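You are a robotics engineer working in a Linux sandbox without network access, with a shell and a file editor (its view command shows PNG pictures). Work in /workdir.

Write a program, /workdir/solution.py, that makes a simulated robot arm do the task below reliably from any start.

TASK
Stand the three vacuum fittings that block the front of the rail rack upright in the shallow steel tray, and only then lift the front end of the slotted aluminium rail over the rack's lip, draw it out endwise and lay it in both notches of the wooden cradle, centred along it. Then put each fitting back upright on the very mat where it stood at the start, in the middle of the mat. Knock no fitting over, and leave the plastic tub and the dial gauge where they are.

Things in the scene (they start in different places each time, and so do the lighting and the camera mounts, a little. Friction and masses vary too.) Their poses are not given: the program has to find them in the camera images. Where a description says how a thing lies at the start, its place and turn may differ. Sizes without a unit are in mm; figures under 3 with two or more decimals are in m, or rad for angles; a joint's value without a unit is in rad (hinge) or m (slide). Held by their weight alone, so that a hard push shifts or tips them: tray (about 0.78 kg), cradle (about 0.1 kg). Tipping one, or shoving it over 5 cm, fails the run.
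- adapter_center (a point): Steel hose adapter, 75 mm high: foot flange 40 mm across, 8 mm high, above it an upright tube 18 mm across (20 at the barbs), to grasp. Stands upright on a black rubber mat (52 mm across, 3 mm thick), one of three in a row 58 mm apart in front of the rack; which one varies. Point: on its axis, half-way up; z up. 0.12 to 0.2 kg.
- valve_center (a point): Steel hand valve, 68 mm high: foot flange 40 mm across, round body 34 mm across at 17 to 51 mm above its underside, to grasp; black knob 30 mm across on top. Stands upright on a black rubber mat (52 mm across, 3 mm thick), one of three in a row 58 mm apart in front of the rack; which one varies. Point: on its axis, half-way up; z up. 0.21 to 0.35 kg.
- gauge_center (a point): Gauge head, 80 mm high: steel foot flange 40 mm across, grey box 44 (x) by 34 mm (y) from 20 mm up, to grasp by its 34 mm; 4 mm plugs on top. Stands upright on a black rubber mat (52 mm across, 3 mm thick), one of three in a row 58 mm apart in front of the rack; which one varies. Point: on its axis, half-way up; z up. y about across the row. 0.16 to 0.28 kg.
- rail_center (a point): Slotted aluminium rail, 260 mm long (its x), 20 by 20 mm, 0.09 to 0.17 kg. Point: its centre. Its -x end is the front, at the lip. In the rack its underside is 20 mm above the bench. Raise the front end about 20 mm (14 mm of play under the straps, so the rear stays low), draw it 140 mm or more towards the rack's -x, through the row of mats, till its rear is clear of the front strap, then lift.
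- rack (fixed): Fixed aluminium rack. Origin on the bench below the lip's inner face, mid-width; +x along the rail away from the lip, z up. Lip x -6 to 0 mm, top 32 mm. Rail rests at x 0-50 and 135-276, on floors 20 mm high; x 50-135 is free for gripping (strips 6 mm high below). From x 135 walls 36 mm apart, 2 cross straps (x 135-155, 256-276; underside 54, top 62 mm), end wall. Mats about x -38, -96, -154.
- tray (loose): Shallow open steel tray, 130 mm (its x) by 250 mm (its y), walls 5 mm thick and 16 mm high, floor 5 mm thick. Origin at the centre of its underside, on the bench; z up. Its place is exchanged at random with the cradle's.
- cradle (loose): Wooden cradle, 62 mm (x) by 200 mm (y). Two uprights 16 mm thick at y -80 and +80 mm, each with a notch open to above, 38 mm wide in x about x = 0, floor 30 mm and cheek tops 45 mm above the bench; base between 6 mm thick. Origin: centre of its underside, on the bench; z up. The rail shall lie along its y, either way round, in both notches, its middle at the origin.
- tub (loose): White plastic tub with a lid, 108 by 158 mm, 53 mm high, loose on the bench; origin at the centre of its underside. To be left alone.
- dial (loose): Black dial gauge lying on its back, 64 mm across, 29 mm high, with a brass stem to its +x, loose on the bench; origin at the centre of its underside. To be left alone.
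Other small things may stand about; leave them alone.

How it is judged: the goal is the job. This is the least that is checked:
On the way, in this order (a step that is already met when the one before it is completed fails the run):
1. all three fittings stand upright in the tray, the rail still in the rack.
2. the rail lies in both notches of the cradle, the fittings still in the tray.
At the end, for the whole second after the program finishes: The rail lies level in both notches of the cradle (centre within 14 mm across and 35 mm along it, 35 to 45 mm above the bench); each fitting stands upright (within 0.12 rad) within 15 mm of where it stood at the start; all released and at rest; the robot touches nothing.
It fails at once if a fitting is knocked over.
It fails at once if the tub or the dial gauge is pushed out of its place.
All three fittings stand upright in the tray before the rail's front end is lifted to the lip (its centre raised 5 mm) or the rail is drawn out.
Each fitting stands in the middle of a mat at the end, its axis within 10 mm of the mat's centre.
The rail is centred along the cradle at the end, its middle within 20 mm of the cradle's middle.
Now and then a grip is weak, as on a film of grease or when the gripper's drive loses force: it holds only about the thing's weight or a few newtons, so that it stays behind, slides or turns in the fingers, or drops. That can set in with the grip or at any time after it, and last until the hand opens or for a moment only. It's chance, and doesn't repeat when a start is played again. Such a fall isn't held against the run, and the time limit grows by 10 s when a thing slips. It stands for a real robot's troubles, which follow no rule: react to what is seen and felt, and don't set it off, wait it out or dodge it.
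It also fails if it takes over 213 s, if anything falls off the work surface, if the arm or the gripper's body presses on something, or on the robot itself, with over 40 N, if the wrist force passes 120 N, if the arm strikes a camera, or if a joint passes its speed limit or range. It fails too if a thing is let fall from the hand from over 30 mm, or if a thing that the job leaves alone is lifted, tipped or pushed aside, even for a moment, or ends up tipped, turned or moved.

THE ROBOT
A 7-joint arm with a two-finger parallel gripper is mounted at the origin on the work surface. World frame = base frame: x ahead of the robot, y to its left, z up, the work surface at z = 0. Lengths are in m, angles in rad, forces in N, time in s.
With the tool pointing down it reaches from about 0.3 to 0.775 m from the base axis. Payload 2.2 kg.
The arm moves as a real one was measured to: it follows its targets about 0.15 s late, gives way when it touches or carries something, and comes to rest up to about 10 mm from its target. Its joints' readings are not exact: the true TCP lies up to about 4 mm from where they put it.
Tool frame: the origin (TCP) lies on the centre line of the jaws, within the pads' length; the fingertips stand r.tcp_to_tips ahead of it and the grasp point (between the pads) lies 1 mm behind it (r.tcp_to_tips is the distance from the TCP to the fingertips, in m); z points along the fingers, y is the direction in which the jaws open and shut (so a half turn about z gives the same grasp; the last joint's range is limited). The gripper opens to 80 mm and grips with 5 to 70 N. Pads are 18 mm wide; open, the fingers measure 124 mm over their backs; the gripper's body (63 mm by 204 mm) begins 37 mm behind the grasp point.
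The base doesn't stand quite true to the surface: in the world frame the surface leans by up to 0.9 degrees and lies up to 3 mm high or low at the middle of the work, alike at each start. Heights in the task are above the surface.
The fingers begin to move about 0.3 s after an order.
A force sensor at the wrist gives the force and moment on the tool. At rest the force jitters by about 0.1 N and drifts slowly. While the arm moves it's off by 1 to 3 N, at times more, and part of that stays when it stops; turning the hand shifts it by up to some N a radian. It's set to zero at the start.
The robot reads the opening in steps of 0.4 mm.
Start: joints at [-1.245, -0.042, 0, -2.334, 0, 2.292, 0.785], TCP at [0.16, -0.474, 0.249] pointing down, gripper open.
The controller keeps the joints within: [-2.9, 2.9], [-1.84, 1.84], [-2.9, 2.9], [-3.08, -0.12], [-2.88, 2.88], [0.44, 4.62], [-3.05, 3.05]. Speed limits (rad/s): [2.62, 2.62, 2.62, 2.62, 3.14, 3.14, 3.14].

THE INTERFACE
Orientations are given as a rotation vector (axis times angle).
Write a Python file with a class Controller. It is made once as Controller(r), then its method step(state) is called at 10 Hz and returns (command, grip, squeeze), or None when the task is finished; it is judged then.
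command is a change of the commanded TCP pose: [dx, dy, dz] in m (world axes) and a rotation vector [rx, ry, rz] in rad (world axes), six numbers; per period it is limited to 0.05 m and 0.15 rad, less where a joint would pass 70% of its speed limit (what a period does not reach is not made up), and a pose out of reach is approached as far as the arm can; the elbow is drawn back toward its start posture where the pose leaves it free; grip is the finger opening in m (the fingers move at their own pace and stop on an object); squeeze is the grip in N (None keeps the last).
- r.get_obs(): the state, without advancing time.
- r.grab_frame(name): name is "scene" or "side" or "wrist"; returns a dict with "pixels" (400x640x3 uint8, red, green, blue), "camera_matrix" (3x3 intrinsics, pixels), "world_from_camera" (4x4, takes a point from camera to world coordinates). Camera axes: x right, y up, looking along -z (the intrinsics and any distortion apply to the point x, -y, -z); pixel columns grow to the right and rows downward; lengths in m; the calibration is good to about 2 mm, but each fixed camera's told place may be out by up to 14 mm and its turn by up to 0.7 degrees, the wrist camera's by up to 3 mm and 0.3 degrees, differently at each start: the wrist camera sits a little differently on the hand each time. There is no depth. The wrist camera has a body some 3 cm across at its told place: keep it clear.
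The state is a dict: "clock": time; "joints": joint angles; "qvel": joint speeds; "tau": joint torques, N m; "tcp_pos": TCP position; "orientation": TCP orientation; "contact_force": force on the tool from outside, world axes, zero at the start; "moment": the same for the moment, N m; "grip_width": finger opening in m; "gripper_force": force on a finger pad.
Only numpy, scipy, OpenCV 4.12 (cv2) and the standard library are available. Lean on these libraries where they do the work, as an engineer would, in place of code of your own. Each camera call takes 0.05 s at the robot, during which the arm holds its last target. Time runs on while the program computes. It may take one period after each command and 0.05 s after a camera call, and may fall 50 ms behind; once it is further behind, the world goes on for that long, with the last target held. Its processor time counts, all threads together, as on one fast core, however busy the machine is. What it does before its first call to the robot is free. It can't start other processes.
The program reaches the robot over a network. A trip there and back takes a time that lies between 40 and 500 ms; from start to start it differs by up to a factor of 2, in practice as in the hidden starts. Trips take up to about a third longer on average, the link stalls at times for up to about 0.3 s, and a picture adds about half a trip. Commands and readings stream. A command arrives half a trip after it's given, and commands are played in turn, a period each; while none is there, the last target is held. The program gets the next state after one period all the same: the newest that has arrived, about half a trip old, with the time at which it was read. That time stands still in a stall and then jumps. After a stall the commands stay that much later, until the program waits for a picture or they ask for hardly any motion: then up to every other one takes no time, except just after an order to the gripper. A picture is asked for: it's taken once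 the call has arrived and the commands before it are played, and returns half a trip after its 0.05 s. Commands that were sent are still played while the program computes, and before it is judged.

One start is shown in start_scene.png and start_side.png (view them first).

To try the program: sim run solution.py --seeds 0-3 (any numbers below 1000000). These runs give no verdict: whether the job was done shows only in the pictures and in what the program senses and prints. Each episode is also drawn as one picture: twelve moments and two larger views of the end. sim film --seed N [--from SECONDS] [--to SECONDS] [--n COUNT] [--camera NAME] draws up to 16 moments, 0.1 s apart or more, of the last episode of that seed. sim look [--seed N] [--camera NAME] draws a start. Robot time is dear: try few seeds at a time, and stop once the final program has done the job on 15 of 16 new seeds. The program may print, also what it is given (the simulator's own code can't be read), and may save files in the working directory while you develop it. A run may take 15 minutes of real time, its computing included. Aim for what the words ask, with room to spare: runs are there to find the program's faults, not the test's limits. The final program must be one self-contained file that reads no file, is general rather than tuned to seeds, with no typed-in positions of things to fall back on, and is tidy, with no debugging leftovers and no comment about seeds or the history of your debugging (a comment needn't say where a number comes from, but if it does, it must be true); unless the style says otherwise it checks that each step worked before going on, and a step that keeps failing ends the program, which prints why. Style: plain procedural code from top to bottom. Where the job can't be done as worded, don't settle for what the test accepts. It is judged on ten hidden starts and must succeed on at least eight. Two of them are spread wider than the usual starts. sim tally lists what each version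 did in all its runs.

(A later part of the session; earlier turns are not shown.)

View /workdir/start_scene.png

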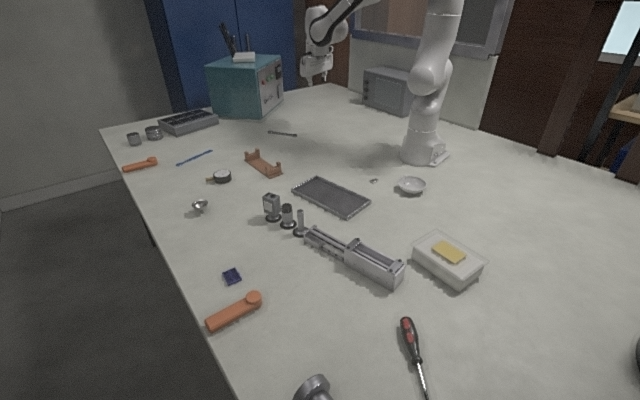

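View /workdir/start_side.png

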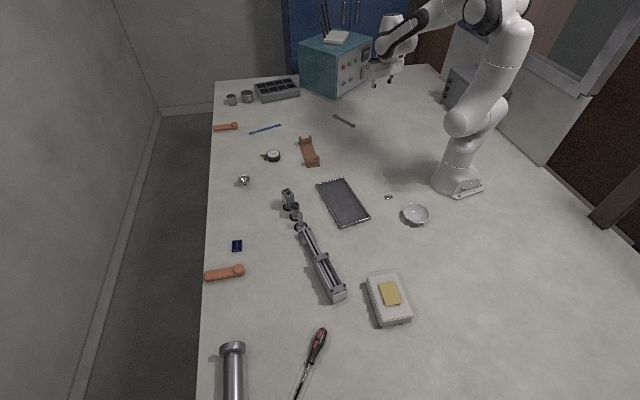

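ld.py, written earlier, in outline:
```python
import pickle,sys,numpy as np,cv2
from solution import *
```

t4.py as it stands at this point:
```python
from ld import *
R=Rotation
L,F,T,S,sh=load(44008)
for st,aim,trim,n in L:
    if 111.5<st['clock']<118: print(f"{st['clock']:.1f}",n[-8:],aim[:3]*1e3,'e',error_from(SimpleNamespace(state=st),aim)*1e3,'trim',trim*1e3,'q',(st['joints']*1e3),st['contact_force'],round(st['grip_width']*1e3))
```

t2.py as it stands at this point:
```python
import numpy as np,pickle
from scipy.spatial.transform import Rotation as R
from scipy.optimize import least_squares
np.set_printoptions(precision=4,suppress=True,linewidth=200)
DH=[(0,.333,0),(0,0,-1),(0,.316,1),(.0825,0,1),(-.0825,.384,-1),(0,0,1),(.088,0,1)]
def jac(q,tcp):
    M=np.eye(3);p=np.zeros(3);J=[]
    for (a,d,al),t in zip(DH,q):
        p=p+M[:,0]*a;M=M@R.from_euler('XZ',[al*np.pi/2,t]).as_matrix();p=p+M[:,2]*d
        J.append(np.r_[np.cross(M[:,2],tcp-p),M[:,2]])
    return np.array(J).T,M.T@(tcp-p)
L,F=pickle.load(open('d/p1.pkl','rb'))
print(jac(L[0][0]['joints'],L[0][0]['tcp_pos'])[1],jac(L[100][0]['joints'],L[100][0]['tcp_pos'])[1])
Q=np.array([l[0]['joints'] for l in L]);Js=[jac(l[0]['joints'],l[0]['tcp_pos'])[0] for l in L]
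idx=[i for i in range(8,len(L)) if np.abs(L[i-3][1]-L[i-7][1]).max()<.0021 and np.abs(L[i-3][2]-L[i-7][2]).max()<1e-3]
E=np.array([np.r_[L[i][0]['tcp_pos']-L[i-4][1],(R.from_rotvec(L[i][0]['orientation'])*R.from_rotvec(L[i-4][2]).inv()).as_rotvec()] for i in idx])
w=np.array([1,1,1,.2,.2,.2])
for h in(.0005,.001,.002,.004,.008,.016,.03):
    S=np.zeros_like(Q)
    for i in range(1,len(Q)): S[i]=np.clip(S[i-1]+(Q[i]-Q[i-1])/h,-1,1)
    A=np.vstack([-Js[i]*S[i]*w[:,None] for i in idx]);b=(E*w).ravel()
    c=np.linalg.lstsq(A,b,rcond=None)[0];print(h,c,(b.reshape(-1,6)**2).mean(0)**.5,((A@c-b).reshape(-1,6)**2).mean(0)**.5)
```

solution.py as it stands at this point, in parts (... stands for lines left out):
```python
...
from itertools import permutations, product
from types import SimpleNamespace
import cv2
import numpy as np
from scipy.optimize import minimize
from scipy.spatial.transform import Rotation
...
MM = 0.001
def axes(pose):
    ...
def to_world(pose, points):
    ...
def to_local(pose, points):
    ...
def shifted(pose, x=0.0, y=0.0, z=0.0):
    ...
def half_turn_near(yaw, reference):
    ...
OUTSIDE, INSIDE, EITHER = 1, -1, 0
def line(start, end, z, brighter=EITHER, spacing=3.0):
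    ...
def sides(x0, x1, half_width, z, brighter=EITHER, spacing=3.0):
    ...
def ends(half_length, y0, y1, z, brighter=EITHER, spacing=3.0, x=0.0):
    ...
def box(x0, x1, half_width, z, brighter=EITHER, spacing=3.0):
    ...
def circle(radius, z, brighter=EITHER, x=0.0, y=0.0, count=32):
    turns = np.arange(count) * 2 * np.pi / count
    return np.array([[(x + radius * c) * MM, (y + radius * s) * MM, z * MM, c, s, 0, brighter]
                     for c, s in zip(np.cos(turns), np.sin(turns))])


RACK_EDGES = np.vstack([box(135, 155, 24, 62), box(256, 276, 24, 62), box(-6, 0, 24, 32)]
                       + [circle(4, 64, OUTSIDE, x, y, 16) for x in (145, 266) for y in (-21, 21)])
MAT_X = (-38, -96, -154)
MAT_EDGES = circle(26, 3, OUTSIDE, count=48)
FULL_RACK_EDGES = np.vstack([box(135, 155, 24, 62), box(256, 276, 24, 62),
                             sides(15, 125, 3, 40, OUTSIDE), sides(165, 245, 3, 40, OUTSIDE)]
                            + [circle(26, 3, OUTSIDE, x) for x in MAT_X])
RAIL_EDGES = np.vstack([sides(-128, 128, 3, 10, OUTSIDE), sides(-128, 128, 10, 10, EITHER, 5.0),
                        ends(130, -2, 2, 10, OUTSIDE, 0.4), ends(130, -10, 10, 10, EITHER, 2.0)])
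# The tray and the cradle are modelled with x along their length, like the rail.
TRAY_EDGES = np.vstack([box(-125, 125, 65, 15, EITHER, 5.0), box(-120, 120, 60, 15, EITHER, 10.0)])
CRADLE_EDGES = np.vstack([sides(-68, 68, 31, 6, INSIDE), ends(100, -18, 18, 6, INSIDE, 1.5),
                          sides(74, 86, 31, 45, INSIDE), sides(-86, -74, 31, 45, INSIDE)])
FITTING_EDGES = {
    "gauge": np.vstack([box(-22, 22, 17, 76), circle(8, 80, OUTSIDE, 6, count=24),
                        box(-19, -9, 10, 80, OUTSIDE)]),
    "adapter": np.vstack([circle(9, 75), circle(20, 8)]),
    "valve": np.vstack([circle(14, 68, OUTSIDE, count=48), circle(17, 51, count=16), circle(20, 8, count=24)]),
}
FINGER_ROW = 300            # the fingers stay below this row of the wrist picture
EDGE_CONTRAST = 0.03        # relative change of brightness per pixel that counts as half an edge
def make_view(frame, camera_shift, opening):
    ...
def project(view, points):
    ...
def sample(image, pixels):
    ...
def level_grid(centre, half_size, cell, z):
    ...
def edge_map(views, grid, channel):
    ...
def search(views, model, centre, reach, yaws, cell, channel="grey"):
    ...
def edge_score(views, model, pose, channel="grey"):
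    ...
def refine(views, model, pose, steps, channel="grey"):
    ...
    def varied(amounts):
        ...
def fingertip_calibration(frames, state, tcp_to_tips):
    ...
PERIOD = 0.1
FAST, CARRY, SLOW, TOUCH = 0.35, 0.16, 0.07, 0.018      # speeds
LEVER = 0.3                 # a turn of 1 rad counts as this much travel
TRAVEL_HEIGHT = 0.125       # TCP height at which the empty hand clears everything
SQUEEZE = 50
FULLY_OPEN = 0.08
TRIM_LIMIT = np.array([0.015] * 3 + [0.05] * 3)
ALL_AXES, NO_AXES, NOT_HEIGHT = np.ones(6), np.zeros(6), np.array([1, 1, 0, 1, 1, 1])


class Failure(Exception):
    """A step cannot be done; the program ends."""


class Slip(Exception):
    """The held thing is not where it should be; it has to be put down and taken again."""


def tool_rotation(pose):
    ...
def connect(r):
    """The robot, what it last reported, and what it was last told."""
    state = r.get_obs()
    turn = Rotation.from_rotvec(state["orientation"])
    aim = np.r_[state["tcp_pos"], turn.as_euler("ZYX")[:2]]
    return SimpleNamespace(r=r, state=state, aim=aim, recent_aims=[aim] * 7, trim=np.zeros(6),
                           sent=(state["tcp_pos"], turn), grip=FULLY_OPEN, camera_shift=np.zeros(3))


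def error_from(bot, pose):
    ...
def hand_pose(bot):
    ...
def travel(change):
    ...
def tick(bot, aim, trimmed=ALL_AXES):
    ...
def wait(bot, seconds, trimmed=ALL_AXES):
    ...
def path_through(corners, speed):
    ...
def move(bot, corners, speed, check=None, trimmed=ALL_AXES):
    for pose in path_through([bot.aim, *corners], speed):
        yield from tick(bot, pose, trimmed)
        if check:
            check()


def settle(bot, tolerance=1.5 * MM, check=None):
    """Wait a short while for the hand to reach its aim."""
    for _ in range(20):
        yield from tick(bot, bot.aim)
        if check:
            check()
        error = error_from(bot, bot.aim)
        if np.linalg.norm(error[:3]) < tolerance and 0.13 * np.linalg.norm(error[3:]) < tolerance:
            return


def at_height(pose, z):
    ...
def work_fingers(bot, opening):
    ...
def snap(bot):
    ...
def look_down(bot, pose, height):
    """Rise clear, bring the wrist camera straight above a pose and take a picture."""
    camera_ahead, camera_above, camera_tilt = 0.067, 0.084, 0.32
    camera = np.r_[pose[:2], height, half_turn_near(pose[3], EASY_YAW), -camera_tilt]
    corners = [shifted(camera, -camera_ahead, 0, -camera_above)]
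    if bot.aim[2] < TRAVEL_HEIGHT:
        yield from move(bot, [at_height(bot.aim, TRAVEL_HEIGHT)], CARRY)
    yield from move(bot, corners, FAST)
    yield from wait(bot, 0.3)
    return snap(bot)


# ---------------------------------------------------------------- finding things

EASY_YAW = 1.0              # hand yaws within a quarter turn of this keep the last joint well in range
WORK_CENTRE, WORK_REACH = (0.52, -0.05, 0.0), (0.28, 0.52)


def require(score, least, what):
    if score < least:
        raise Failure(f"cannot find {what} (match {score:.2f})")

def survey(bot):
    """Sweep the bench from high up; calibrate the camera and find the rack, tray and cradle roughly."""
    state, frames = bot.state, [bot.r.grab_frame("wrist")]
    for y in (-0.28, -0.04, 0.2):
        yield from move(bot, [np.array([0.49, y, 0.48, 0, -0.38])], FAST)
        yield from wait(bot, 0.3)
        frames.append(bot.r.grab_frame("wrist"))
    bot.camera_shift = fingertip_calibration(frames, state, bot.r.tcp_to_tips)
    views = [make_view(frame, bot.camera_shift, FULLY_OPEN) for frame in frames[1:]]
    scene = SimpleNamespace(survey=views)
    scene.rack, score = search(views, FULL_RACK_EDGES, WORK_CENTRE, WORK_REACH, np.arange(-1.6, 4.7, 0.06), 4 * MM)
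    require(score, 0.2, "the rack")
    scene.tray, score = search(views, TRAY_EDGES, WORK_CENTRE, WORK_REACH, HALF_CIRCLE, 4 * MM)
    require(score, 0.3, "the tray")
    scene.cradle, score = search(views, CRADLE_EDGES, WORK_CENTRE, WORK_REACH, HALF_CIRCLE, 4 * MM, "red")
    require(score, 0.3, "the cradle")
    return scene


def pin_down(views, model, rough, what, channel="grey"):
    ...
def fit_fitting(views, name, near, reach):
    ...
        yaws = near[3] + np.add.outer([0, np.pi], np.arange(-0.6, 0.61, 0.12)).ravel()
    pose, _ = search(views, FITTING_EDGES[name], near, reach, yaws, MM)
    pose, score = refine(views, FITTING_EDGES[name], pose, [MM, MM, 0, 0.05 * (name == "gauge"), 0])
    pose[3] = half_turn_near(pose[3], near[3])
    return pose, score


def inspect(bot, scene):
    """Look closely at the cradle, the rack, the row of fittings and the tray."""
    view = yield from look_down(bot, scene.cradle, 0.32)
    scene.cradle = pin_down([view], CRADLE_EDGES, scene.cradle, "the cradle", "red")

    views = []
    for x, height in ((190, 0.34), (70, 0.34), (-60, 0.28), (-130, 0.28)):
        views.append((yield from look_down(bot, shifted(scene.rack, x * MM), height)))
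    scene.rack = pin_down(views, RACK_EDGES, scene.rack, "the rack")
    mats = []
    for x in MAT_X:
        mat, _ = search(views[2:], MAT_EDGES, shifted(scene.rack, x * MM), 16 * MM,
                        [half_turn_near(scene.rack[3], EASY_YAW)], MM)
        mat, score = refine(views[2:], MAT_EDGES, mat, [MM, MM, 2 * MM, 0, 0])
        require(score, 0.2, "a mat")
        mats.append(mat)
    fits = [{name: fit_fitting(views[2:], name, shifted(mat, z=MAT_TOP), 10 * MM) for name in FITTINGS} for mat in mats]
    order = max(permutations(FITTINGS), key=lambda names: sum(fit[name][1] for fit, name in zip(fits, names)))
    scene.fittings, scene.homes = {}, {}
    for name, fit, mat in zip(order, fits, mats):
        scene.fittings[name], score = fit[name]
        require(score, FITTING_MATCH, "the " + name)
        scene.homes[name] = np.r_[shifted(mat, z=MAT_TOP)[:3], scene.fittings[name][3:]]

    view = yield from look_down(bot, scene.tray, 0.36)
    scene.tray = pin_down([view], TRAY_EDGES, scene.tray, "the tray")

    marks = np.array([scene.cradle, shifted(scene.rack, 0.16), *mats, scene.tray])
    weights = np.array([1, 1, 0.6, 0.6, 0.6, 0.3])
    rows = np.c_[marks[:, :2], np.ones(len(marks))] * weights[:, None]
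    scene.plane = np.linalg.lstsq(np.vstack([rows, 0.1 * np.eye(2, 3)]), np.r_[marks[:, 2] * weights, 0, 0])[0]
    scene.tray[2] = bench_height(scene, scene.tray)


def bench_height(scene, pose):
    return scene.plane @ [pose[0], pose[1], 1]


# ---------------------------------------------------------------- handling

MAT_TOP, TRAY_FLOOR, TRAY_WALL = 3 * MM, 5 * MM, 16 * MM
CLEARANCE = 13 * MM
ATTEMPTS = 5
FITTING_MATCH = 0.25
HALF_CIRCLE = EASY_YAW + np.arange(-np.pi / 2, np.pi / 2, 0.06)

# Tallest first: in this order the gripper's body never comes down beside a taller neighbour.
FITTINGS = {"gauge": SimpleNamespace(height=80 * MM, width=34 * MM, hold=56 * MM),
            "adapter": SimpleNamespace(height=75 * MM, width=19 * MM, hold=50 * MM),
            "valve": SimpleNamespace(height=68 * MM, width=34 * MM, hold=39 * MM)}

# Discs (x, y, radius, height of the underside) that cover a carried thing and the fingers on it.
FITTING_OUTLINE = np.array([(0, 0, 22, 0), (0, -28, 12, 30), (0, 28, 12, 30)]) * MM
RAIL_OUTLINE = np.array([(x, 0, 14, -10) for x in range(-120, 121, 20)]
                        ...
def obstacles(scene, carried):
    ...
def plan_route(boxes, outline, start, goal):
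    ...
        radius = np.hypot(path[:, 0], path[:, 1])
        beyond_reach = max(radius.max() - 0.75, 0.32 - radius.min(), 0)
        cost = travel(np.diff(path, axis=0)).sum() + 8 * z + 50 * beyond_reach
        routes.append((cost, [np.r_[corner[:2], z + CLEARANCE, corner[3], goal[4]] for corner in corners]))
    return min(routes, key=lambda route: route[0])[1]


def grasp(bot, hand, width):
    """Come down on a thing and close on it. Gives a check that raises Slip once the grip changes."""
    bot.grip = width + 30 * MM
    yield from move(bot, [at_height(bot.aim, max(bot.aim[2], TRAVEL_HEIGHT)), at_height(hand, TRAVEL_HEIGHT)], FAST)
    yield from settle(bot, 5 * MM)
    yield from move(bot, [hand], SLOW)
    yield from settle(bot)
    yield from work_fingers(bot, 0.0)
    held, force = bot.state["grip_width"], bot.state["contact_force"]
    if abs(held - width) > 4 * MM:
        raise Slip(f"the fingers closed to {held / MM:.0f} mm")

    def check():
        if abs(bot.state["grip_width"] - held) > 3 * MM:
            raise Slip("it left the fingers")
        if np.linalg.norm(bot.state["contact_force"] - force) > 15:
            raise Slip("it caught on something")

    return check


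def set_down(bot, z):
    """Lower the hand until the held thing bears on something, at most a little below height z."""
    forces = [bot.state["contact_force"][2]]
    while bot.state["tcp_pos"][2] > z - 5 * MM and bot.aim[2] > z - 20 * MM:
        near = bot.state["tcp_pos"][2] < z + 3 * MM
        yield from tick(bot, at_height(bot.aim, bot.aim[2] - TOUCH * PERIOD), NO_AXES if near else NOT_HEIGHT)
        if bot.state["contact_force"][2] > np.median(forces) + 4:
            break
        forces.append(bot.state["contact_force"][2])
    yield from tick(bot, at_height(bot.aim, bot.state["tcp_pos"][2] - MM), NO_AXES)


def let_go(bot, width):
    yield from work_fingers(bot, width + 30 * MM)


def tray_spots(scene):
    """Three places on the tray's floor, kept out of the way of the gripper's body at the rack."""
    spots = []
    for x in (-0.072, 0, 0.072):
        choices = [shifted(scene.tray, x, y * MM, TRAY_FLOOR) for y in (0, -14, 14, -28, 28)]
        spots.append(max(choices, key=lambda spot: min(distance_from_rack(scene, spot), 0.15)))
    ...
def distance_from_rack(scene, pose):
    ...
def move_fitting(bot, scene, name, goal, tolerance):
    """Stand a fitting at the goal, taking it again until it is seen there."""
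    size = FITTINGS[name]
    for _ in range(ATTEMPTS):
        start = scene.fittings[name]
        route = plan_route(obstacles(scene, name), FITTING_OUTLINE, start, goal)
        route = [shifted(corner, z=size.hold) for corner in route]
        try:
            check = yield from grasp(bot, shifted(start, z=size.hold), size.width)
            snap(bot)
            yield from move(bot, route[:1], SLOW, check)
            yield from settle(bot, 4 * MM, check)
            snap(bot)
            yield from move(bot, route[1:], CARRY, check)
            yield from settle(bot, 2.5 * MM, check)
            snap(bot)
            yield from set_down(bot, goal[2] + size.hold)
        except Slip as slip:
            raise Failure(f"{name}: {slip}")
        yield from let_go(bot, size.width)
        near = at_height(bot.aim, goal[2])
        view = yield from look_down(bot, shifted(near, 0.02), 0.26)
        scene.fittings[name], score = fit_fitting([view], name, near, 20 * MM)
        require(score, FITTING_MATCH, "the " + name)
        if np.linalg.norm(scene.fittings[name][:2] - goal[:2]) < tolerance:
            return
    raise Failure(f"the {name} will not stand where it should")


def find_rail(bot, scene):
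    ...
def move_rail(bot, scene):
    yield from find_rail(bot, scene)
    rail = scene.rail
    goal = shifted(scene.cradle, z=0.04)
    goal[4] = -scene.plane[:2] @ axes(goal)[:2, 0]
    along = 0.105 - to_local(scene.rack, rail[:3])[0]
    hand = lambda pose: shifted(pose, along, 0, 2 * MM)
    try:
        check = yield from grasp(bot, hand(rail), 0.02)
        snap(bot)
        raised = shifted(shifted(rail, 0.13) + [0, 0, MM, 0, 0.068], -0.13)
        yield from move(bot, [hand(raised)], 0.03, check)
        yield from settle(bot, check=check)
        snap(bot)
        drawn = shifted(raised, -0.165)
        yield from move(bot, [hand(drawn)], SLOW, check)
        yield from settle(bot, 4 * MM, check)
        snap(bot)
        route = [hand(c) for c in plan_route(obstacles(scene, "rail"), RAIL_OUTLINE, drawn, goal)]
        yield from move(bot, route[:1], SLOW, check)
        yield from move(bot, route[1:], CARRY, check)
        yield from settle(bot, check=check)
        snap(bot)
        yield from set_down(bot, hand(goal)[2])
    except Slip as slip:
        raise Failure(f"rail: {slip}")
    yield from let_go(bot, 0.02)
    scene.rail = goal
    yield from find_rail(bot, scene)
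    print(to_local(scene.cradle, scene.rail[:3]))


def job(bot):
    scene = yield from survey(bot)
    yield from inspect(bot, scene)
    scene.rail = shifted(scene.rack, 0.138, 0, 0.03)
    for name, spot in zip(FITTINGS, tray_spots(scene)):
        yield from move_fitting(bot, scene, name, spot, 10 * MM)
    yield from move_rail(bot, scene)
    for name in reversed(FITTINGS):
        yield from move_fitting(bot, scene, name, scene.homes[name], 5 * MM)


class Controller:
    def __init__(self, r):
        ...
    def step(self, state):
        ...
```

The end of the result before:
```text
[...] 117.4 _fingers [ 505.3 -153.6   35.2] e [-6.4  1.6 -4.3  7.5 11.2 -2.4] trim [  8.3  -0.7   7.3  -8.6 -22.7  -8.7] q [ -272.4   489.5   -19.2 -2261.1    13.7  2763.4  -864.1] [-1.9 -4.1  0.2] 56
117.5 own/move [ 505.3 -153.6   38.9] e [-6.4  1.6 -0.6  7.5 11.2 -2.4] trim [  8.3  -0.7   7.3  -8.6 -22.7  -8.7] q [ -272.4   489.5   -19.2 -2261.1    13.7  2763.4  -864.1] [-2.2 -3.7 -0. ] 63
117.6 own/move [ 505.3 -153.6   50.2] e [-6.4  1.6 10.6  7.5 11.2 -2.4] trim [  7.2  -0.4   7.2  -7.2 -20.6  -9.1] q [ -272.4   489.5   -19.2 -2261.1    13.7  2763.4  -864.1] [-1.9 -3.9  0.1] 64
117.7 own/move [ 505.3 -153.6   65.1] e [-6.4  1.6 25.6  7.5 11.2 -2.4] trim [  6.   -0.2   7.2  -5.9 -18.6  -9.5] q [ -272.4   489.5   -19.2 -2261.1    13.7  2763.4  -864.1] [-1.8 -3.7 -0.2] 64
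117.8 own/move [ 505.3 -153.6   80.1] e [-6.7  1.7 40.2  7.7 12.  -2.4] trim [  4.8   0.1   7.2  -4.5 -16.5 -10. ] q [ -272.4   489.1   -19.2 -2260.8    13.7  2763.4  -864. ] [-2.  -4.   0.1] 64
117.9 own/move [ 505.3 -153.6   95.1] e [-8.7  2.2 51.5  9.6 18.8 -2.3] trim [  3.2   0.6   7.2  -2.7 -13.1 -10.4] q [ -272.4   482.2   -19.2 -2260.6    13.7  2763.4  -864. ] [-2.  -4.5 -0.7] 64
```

```bash
cd /workdir; cat > t4.py <<'E'
from ld import *
R=Rotation
exec(open('t2.py').read().split("L,F=")[0].split("linewidth=200)")[1])
L,F,T,S,sh=load(44008)
t=np.array([l[0]['clock'] for l in L]);Q=np.array([l[0]['joints'] for l in L]);V=np.array([l[0]['qvel'] for l in L]);TAU=np.array([l[0]['tau'] for l in L])
D=[];I=[];JJ=[];EE=[]
for i in range(8,len(L)-2):
    if t[i]-t[i-6]>.75 or L[i][0]['contact_force'][2]>1.5: continue
    st=L[i][0];_,aim,trim,n=L[i-3]
    e=np.r_[aim[:3]+trim[:3]-st['tcp_pos'],(R.from_rotvec(trim[3:])*tool_rotation(aim)*R.from_rotvec(st['orientation']).inv()).as_rotvec()]
    J=jac(st['joints'],st['tcp_pos'])[0];D.append(np.linalg.pinv(J)@e);I.append(i);JJ.append(J);EE.append(e)
D=np.array(D);I=np.array(I)
im=np.full((800,1600,3),255,np.uint8)
for j in range(7):
    v=V[I,j];held=np.array([L[i][0]['gripper_force']>10 for i in I]);k=(abs(v)>.015)&(abs(v)<.2)
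    A=np.c_[np.sign(v),v,v*0+1,held][k];from scipy.optimize import least_squares
    c=least_squares(lambda c:A@c-D[k,j],np.zeros(4),loss='soft_l1',f_scale=.001).x;print(j+1,k.sum(),c*1e3,np.median(abs(A@c-D[k,j]))*1e3)
    ox,oy=j%4*400+200,j//4*400+200
    for g in(-20,-10,0,10,20): cv2.line(im,(ox-190,oy+g*7),(ox+190,oy+g*7),(200,200,200))
    for a,b,h in zip(v,D[:,j],held):
        if abs(a)<.19 and abs(b)<.028: cv2.circle(im,(int(ox+a*1000),int(oy-b*7000)),1,(0,0,255) if h else (255,0,0),-1)
cv2.imwrite('m.png',im)
E
python3 t4.py
```

View /workdir/m.png

```text
1 311 [  3.8 101.    8.1  -4.6] 6.268967633005025
2 554 [ 17.3 133.6  -2.1  -2.7] 4.068126046912038
3 388 [ -0.6 120.2  -4.9   1.3] 8.496965763754066
4 456 [ 13.3 138.3  -1.1  -2.6] 5.06450395673772
5 282 [ 16.  155.1  -0.3  -2.8] 5.344067501512487
6 494 [ 25.2 134.1   0.8   0. ] 4.220659536555468
7 212 [25.3 90.1  8.  -2.9] 3.9197803648495335
```

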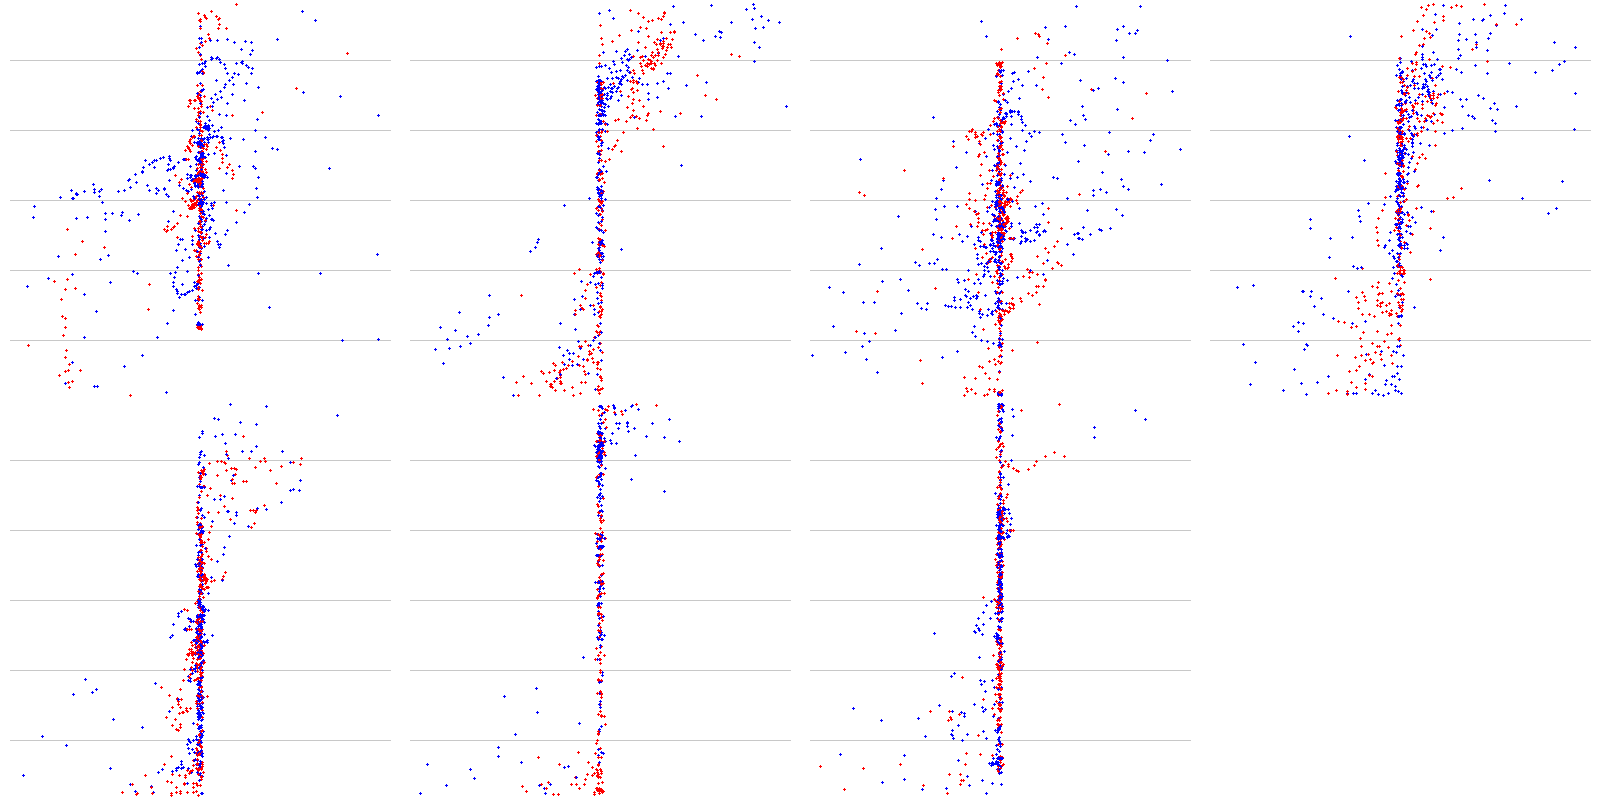

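```bash
cd /workdir; cat >> t4.py <<'E'
JJ=np.array(JJ);EE=np.array(EE);np.set_printoptions(precision=3)
for lag in(.06,.1,.13):
  VV=V[I];E2=EE-lag*np.einsum('nij,nj->ni',JJ,VV);D2=np.array([np.linalg.pinv(J)@e for J,e in zip(JJ,E2)])
  X=np.einsum('nij,ni->nj',JJ[:,:3],E2[:,:3]);Rr=np.einsum('nij,ni->nj',JJ[:,3:],E2[:,3:])
  slow=np.abs(VV).max(1)<.12
  for kx,kr in((400,15),(750,15),(1500,15),(750,40)):
    tq=kx*X+kr*Rr+D2*[40,30,50,25,35,25,10]-2.2*held[:,None]*JJ[:,2,:]
    out=[]
    for j in range(7):
        k=slow&(abs(VV[:,j])>.012);y=tq[k,j]*np.sign(VV[k,j]);out.append((np.median(y),np.median(abs(y-np.median(y)))/np.median(y)))
    print(lag,kx,kr,*np.array(out).T)
    if (lag,kx,kr)==(.1,750,15):
      im[:]=255
      for j in range(7):
        ox,oy=j%4*400+200,j//4*400+200
        for g in(-2,-1,0,1,2): cv2.line(im,(ox-190,oy+g*70),(ox+190,oy+g*70),(200,200,200))
        for a,b,h in zip(VV[slow,j],tq[slow,j],held[slow]):
            if abs(b)<2.8: cv2.circle(im,(int(ox+a*1500),int(oy-b*70)),1,(0,0,255) if h else (255,0,0),-1)
      cv2.imwrite('m.png',im)
E
python3 t4.py | tail -12
```

View /workdir/m.png

```text
0.06 400 15 [0.531 0.988 0.476 1.151 0.806 1.345 0.399] [0.535 0.319 1.405 0.342 0.375 0.079 0.117]
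0.06 750 15 [0.735 1.002 0.225 1.69  0.814 1.605 0.399] [0.416 0.401 3.784 0.359 0.393 0.139 0.117]
0.06 1500 15 [ 1.036  1.205 -0.083  2.902  0.849  2.027  0.399] [  0.57    0.758 -13.673   0.488   0.394   0.305   0.117]
0.06 750 40 [0.654 0.723 0.483 1.891 0.95  2.094 0.619] [0.589 0.834 2.044 0.491 0.483 0.138 0.21 ]
0.1 400 15 [0.494 0.819 0.404 1.1   0.762 1.274 0.363] [0.667 0.342 1.45  0.312 0.356 0.092 0.087]
0.1 750 15 [0.652 0.769 0.132 1.529 0.792 1.524 0.363] [0.48  0.546 5.551 0.457 0.353 0.171 0.087]
0.1 1500 15 [ 0.925  0.921 -0.164  2.512  0.81   1.922  0.363] [ 0.588  1.177 -6.18   0.571  0.363  0.353  0.087]
0.1 750 40 [0.583 0.448 0.378 1.711 0.904 2.    0.541] [0.688 1.37  2.297 0.603 0.462 0.156 0.15 ]
0.13 400 15 [0.445 0.697 0.238 1.021 0.738 1.219 0.339] [0.802 0.386 2.287 0.335 0.338 0.112 0.109]
0.13 750 15 [0.536 0.623 0.047 1.45  0.749 1.468 0.339] [ 0.672  0.685 15.012  0.527  0.353  0.174  0.109]
0.13 1500 15 [ 0.771  0.78  -0.156  2.274  0.777  1.798  0.339] [ 0.672  1.638 -6.01   0.627  0.334  0.375  0.109]
0.13 750 40 [0.525 0.292 0.268 1.63  0.856 1.931 0.501] [0.804 2.064 3.268 0.662 0.466 0.175 0.144]
```

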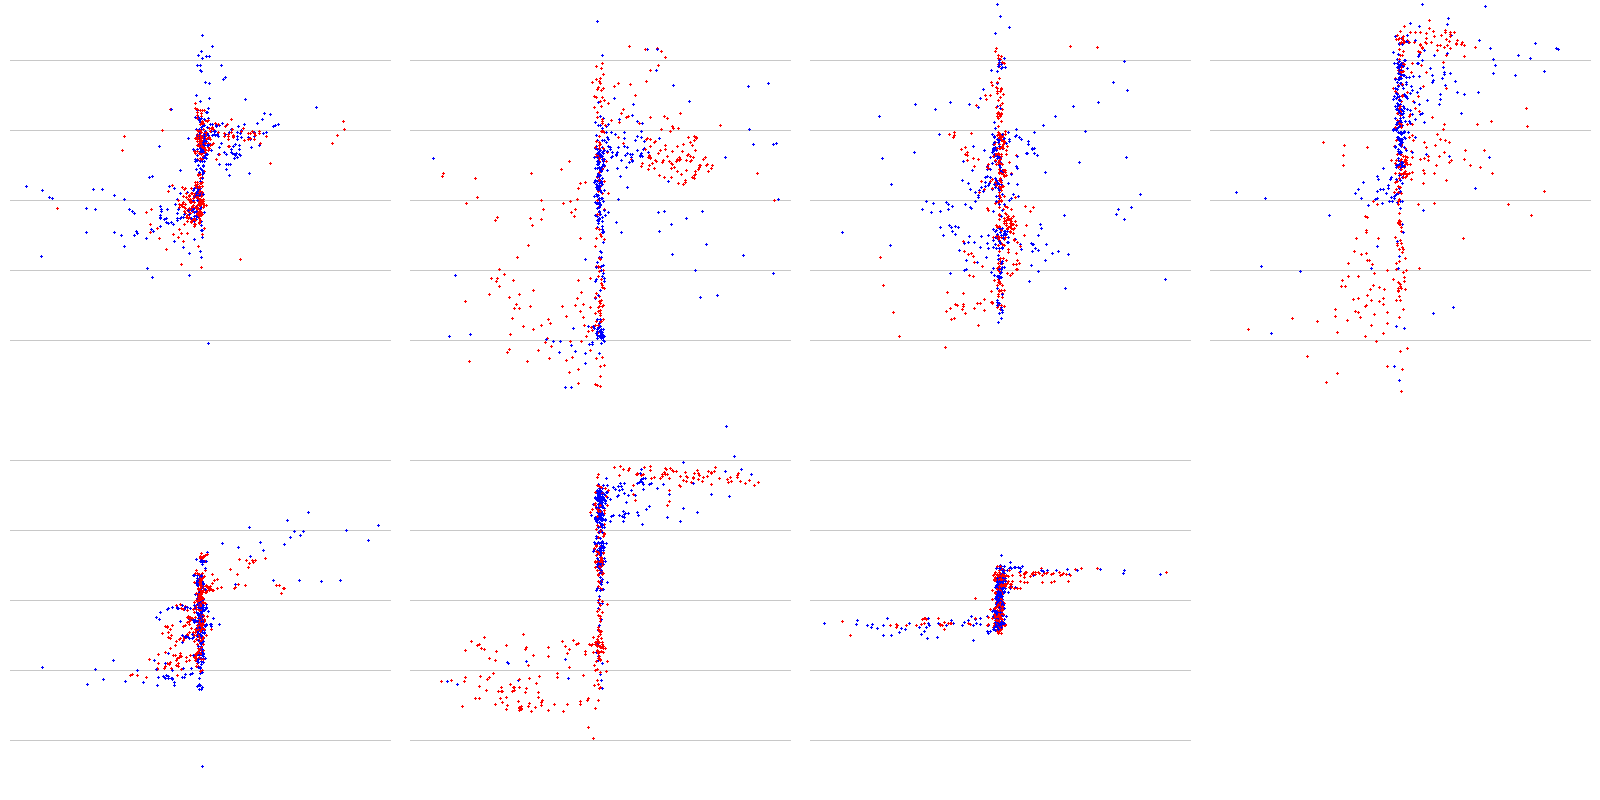

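```bash
cd /workdir; cat > ed.py <<'E'
import re
s=open('solution.py').read()
def rep(a,b,n=1):
    global s
    assert a in s,a
    s=s.replace(a,b) if n==0 else s.replace(a,b,n)
def fn(name,new):
    global s
    m=re.search(r'^def %s\(.*?(?=\n\n\n)'%name,s,re.S|re.M); assert m,name
    s=s[:m.start()]+new.strip('\n')+s[m.end()+(0 if new.strip() else 3):]
def save(): open('solution.py','w').write(s); open('dev.py','w').write(s+open('devtail.py').read())
E
cat > e1.py <<'E'
from ed import *
rep('''ends(130, -2, 2, 10, OUTSIDE, 0.4), ends(130, -10, 10, 10, EITHER, 2.0)])''','''line((-130, 2), (-130, -2), 10, OUTSIDE, 0.3), line((-130, 10), (-130, -10), 10, EITHER, 1.5)])''')
rep('''

class Failure''','''
# The arm: links as (a, d, quarter turns of twist), and rough figures for its stiffness and friction.
LINKS = [(0, 0.333, 0), (0, 0, -1), (0, 0.316, 1), (0.0825, 0, 1), (-0.0825, 0.384, -1), (0, 0, 1), (0.088, 0, 1)]
JOINT_STIFFNESS = np.diag([40, 30, 50, 25, 35, 25, 10])
TOOL_STIFFNESS = np.diag([400, 400, 400, 15, 15, 15])
JOINT_FRICTION = np.array([0.4, 0.7, 0.35, 0.8, 0.5, 0.9, 0.3])


class Failure''')
rep("trim=np.zeros(6),","trim=np.zeros(6), slack=np.zeros(7),")
fn('tick','''
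def jacobian(state):
    turn, place, columns = np.eye(3), np.zeros(3), []
    for (a, d, twist), angle in zip(LINKS, state["joints"]):
        place = place + a * turn[:, 0]
        turn = turn @ Rotation.from_euler("XZ", [twist * np.pi / 2, angle]).as_matrix()
        place = place + d * turn[:, 2]
        columns.append(np.r_[np.cross(turn[:, 2], state["tcp_pos"] - place), turn[:, 2]])
    return np.array(columns).T


def friction_lead(bot, aim):
    """How far the command must lead the aim to overcome each joint's friction in the way it last moved."""
    arm = jacobian(bot.state)
    step = np.r_[aim[:3] - bot.aim[:3], (tool_rotation(aim) * tool_rotation(bot.aim).inv()).as_rotvec()]
    joint_step = np.linalg.pinv(arm) @ step
    blend = min(1, travel(aim - bot.aim) / MM)
    bot.slack += blend * (np.tanh(joint_step / (0.12 * abs(joint_step).max() + 1e-9)) - bot.slack)
    return arm @ np.linalg.solve(JOINT_STIFFNESS + arm.T @ TOOL_STIFFNESS @ arm, JOINT_FRICTION * bot.slack)


def tick(bot, aim, trimmed=ALL_AXES):
    """Aim at a pose for one period. The trim integrates away the hand's distance from its recent path."""
    lead = friction_lead(bot, aim) + bot.trim
    place, turn = aim[:3] + lead[:3], Rotation.from_rotvec(lead[3:]) * tool_rotation(aim)
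    command = np.r_[place - bot.sent[0], (turn * bot.sent[1].inv()).as_rotvec()]
    bot.aim, bot.recent_aims, bot.sent = aim, bot.recent_aims[1:] + [aim], (place, turn)
    clock = bot.state["clock"]
    yield command, bot.grip, SQUEEZE
    if bot.state["clock"] > clock:
        path = np.linspace(bot.recent_aims[:-1], bot.recent_aims[1:], 20).reshape(-1, 5)
        nearest = path[travel(path - hand_pose(bot)).argmin()]
        bot.trim = np.clip(bot.trim + 0.2 * trimmed * error_from(bot, nearest), -TRIM_LIMIT, TRIM_LIMIT)


def relax(bot):
    """Aim at where the hand is, so that the arm neither presses nor springs aside."""
    bot.aim, bot.slack = hand_pose(bot), np.zeros(7)
    bot.trim = -error_from(bot, bot.aim)
''')
fn('move','''
def move(bot, corners, speed, check=None):
    for pose in path_through([bot.aim, *corners], speed):
        if speed == FAST:
            bot.trim = 0.7 * bot.trim
        yield from tick(bot, pose, NO_AXES if speed == FAST else ALL_AXES)
        if check:
            check()
''')
rep("half_turn_near(pose[3], EASY_YAW), -camera_tilt]","pose[3], -camera_tilt]")
rep('''EASY_YAW = 1.0              # hand yaws within a quarter turn of this keep the last joint well in range
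''','''HAND_YAWS = np.arange(-1.5, 3.1, 0.06)      # what the last joint's range allows
''')
rep("np.arange(-1.6, 4.7, 0.06)","HAND_YAWS")
rep('''    scene.tray, score = search(views, TRAY''','''    half_circle = scene.rack[3] + np.arange(-np.pi / 2, np.pi / 2, 0.06)
    scene.tray, score = search(views, TRAY''')
rep("HALF_CIRCLE = EASY_YAW + np.arange(-np.pi / 2, np.pi / 2, 0.06)\n","")
rep("HALF_CIRCLE","half_circle",0)
fn('inspect','''
def inspect(bot, scene):
    """Look closely at the cradle, the rack and the tray; fit the bench's plane; tell the fittings apart."""
    view = yield from look_down(bot, scene.cradle, 0.32)
    scene.cradle = pin_down([view], CRADLE_EDGES, scene.cradle, "the cradle", "red")
    views = []
    for x, height in ((170, 0.34), (-55, 0.28), (-135, 0.28)):
        views.append((yield from look_down(bot, shifted(scene.rack, x * MM), height)))
    scene.rack = pin_down(views, RACK_EDGES, scene.rack, "the rack")
    row_views = views[1:]
    mats = [find_mat(row_views, shifted(scene.rack, x * MM), 2 * MM) for x in MAT_X]
    view = yield from look_down(bot, scene.tray, 0.36)
    scene.tray = pin_down([view], TRAY_EDGES, scene.tray, "the tray")

    marks = np.array([scene.cradle, shifted(scene.rack, 0.16), *mats, scene.tray])
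    weights = np.array([1, 1, 0.5, 0.5, 0.5, 0.4])
    rows = np.c_[marks[:, :2], np.ones(len(marks))] * weights[:, None]
    scene.plane = np.linalg.lstsq(np.vstack([rows, 0.12 * np.eye(2, 3)]), np.r_[marks[:, 2] * weights, 0, 0])[0]
    scene.rack, scene.tray, scene.cradle = (on_bench(scene, pose) for pose in (scene.rack, scene.tray, scene.cradle))
    scene.rail = shifted(scene.rack, 0.138, 0, 0.03)

    mats = [on_bench(scene, find_mat(row_views, on_bench(scene, mat), 0), MAT_TOP) for mat in mats]
    fits = [{name: fit_fitting(row_views, name, mat, 10 * MM) for name in FITTINGS} for mat in mats]
    order = max(permutations(FITTINGS), key=lambda names: sum(fit[name][1] for fit, name in zip(fits, names)))
    scene.fittings, scene.homes = {}, {}
    for name, fit, mat in zip(order, fits, mats):
        scene.fittings[name], score = fit[name]
        require(score, FITTING_MATCH, "the " + name)
        scene.homes[name] = np.r_[mat[:3], scene.fittings[name][3:]]


def find_mat(views, near, height_step):
    mat, _ = search(views, MAT_EDGES, near, 16 * MM, [near[3]], MM)
    mat, score = refine(views, MAT_EDGES, mat, [MM, MM, height_step, 0, 0])
    require(score, 0.15, "a mat")
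    return mat
''')
fn('bench_height','''
def on_bench(scene, pose, height=0.0):
    """The pose laid parallel to the bench at a height above it."""
    slope = scene.plane[:2] @ [np.cos(pose[3]), np.sin(pose[3])]
    return np.r_[pose[:2], scene.plane @ [*pose[:2], 1] + height, pose[3], -slope]
''')
fn('grasp','''
def grasp(bot, hand, width):
    """Come down on a thing and close on it. Gives a check that raises Slip once the grip changes."""
    bot.grip = width + FINGER_ROOM
    yield from move(bot, [at_height(hand, TRAVEL_HEIGHT)], FAST)
    yield from settle(bot, 7 * MM)
    yield from move(bot, [hand], SLOW)
    yield from settle(bot)
    relax(bot)
    force = bot.state["contact_force"]
    yield from work_fingers(bot, 0.0)
    held = bot.state["grip_width"]
    if abs(held - width) > 4 * MM:
        raise Slip(f"the fingers closed to {held / MM:.0f} mm")

    def check():
        if abs(bot.state["grip_width"] - held) > 3 * MM:
            raise Slip("it left the fingers")
        if np.linalg.norm(bot.state["contact_force"] - force) > 15:
            raise Slip("it caught on something")

    return check
''')
rep("ATTEMPTS = 5","FINGER_ROOM = 30 * MM\nATTEMPTS = 5")
rep("width=19 * MM","width=18 * MM")
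rep("tolerance=1.5 * MM","tolerance=2 * MM")
rep("for _ in range(20):","for _ in range(15):")
fn('set_down','''
def set_down(bot, z):
    """Lower the hand until the held thing bears on something, at most a little below height z."""
    forces = [bot.state["contact_force"][2]]
    while bot.state["tcp_pos"][2] > z - 5 * MM and bot.aim[2] > z - 25 * MM:
        near = bot.state["tcp_pos"][2] < z + 3 * MM
        speed = TOUCH if bot.aim[2] < z + 6 * MM else 2 * TOUCH
        yield from tick(bot, at_height(bot.aim, bot.aim[2] - speed * PERIOD), NO_AXES if near else NOT_HEIGHT)
        if bot.state["contact_force"][2] > np.median(forces) + 4:
            break
        forces.append(bot.state["contact_force"][2])
''')
fn('let_go','''
def let_go(bot, width):
    relax(bot)
    yield from work_fingers(bot, width + FINGER_ROOM)
''')
rep("    scene.rail = shifted(scene.rack, 0.138, 0, 0.03)\n    for name, spot","    for name, spot")
rep("    goal[4] = -scene.plane[:2] @ axes(goal)[:2, 0]\n","")
rep('''            raise Failure(f"{name}: {slip}")''','''            print(f"{bot.state['clock']:.1f} s, {name}: {slip}")
            yield from wait(bot, 0.5, NO_AXES)
            snap(bot)
            if bot.state["grip_width"] > 8 * MM:
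                yield from set_down(bot, goal[2] + size.hold)''')
rep("fit_fitting([view], name, near, 20 * MM)","fit_fitting([view], name, near, 30 * MM)")
save()
E
python3 e1.py; time sim run dev.py --seeds 1-3
```

```text
seed 1: ran (124.9 s, 3.26 s of it while the program computed)
  peaks (forces smoothed over 0.04 s; joint_speed as a share of its limit): {'wrist_N': 9.43, 'joint_speed': 0.52}
  printed:
    id 27110
    [0.0087 0.0028 0.0441]
seed 2: ran (131.74 s, 3.04 s of it while the program computed)
  peaks (forces smoothed over 0.04 s; joint_speed as a share of its limit): {'wrist_N': 12.85, 'joint_speed': 0.51}
  printed:
    id 17279
    [0.006  0.0001 0.041 ]
seed 3: ran (22.0 s, 3.26 s of it while the program computed)
  peaks (forces smoothed over 0.04 s; joint_speed as a share of its limit): {'wrist_N': 1.94, 'joint_speed': 0.44}
  printed:
    id 22133
    Giving up: cannot find the valve (match 0.22)
seed 1 drawn, picture: /workdir/pics/film_14_1.png
seed 2 drawn, picture: /workdir/pics/film_14_2.png
seed 3 drawn, picture: /workdir/pics/film_14_3.png
3 run

real	1m53.525s
user	0m0.015s
sys	0m0.015s
```

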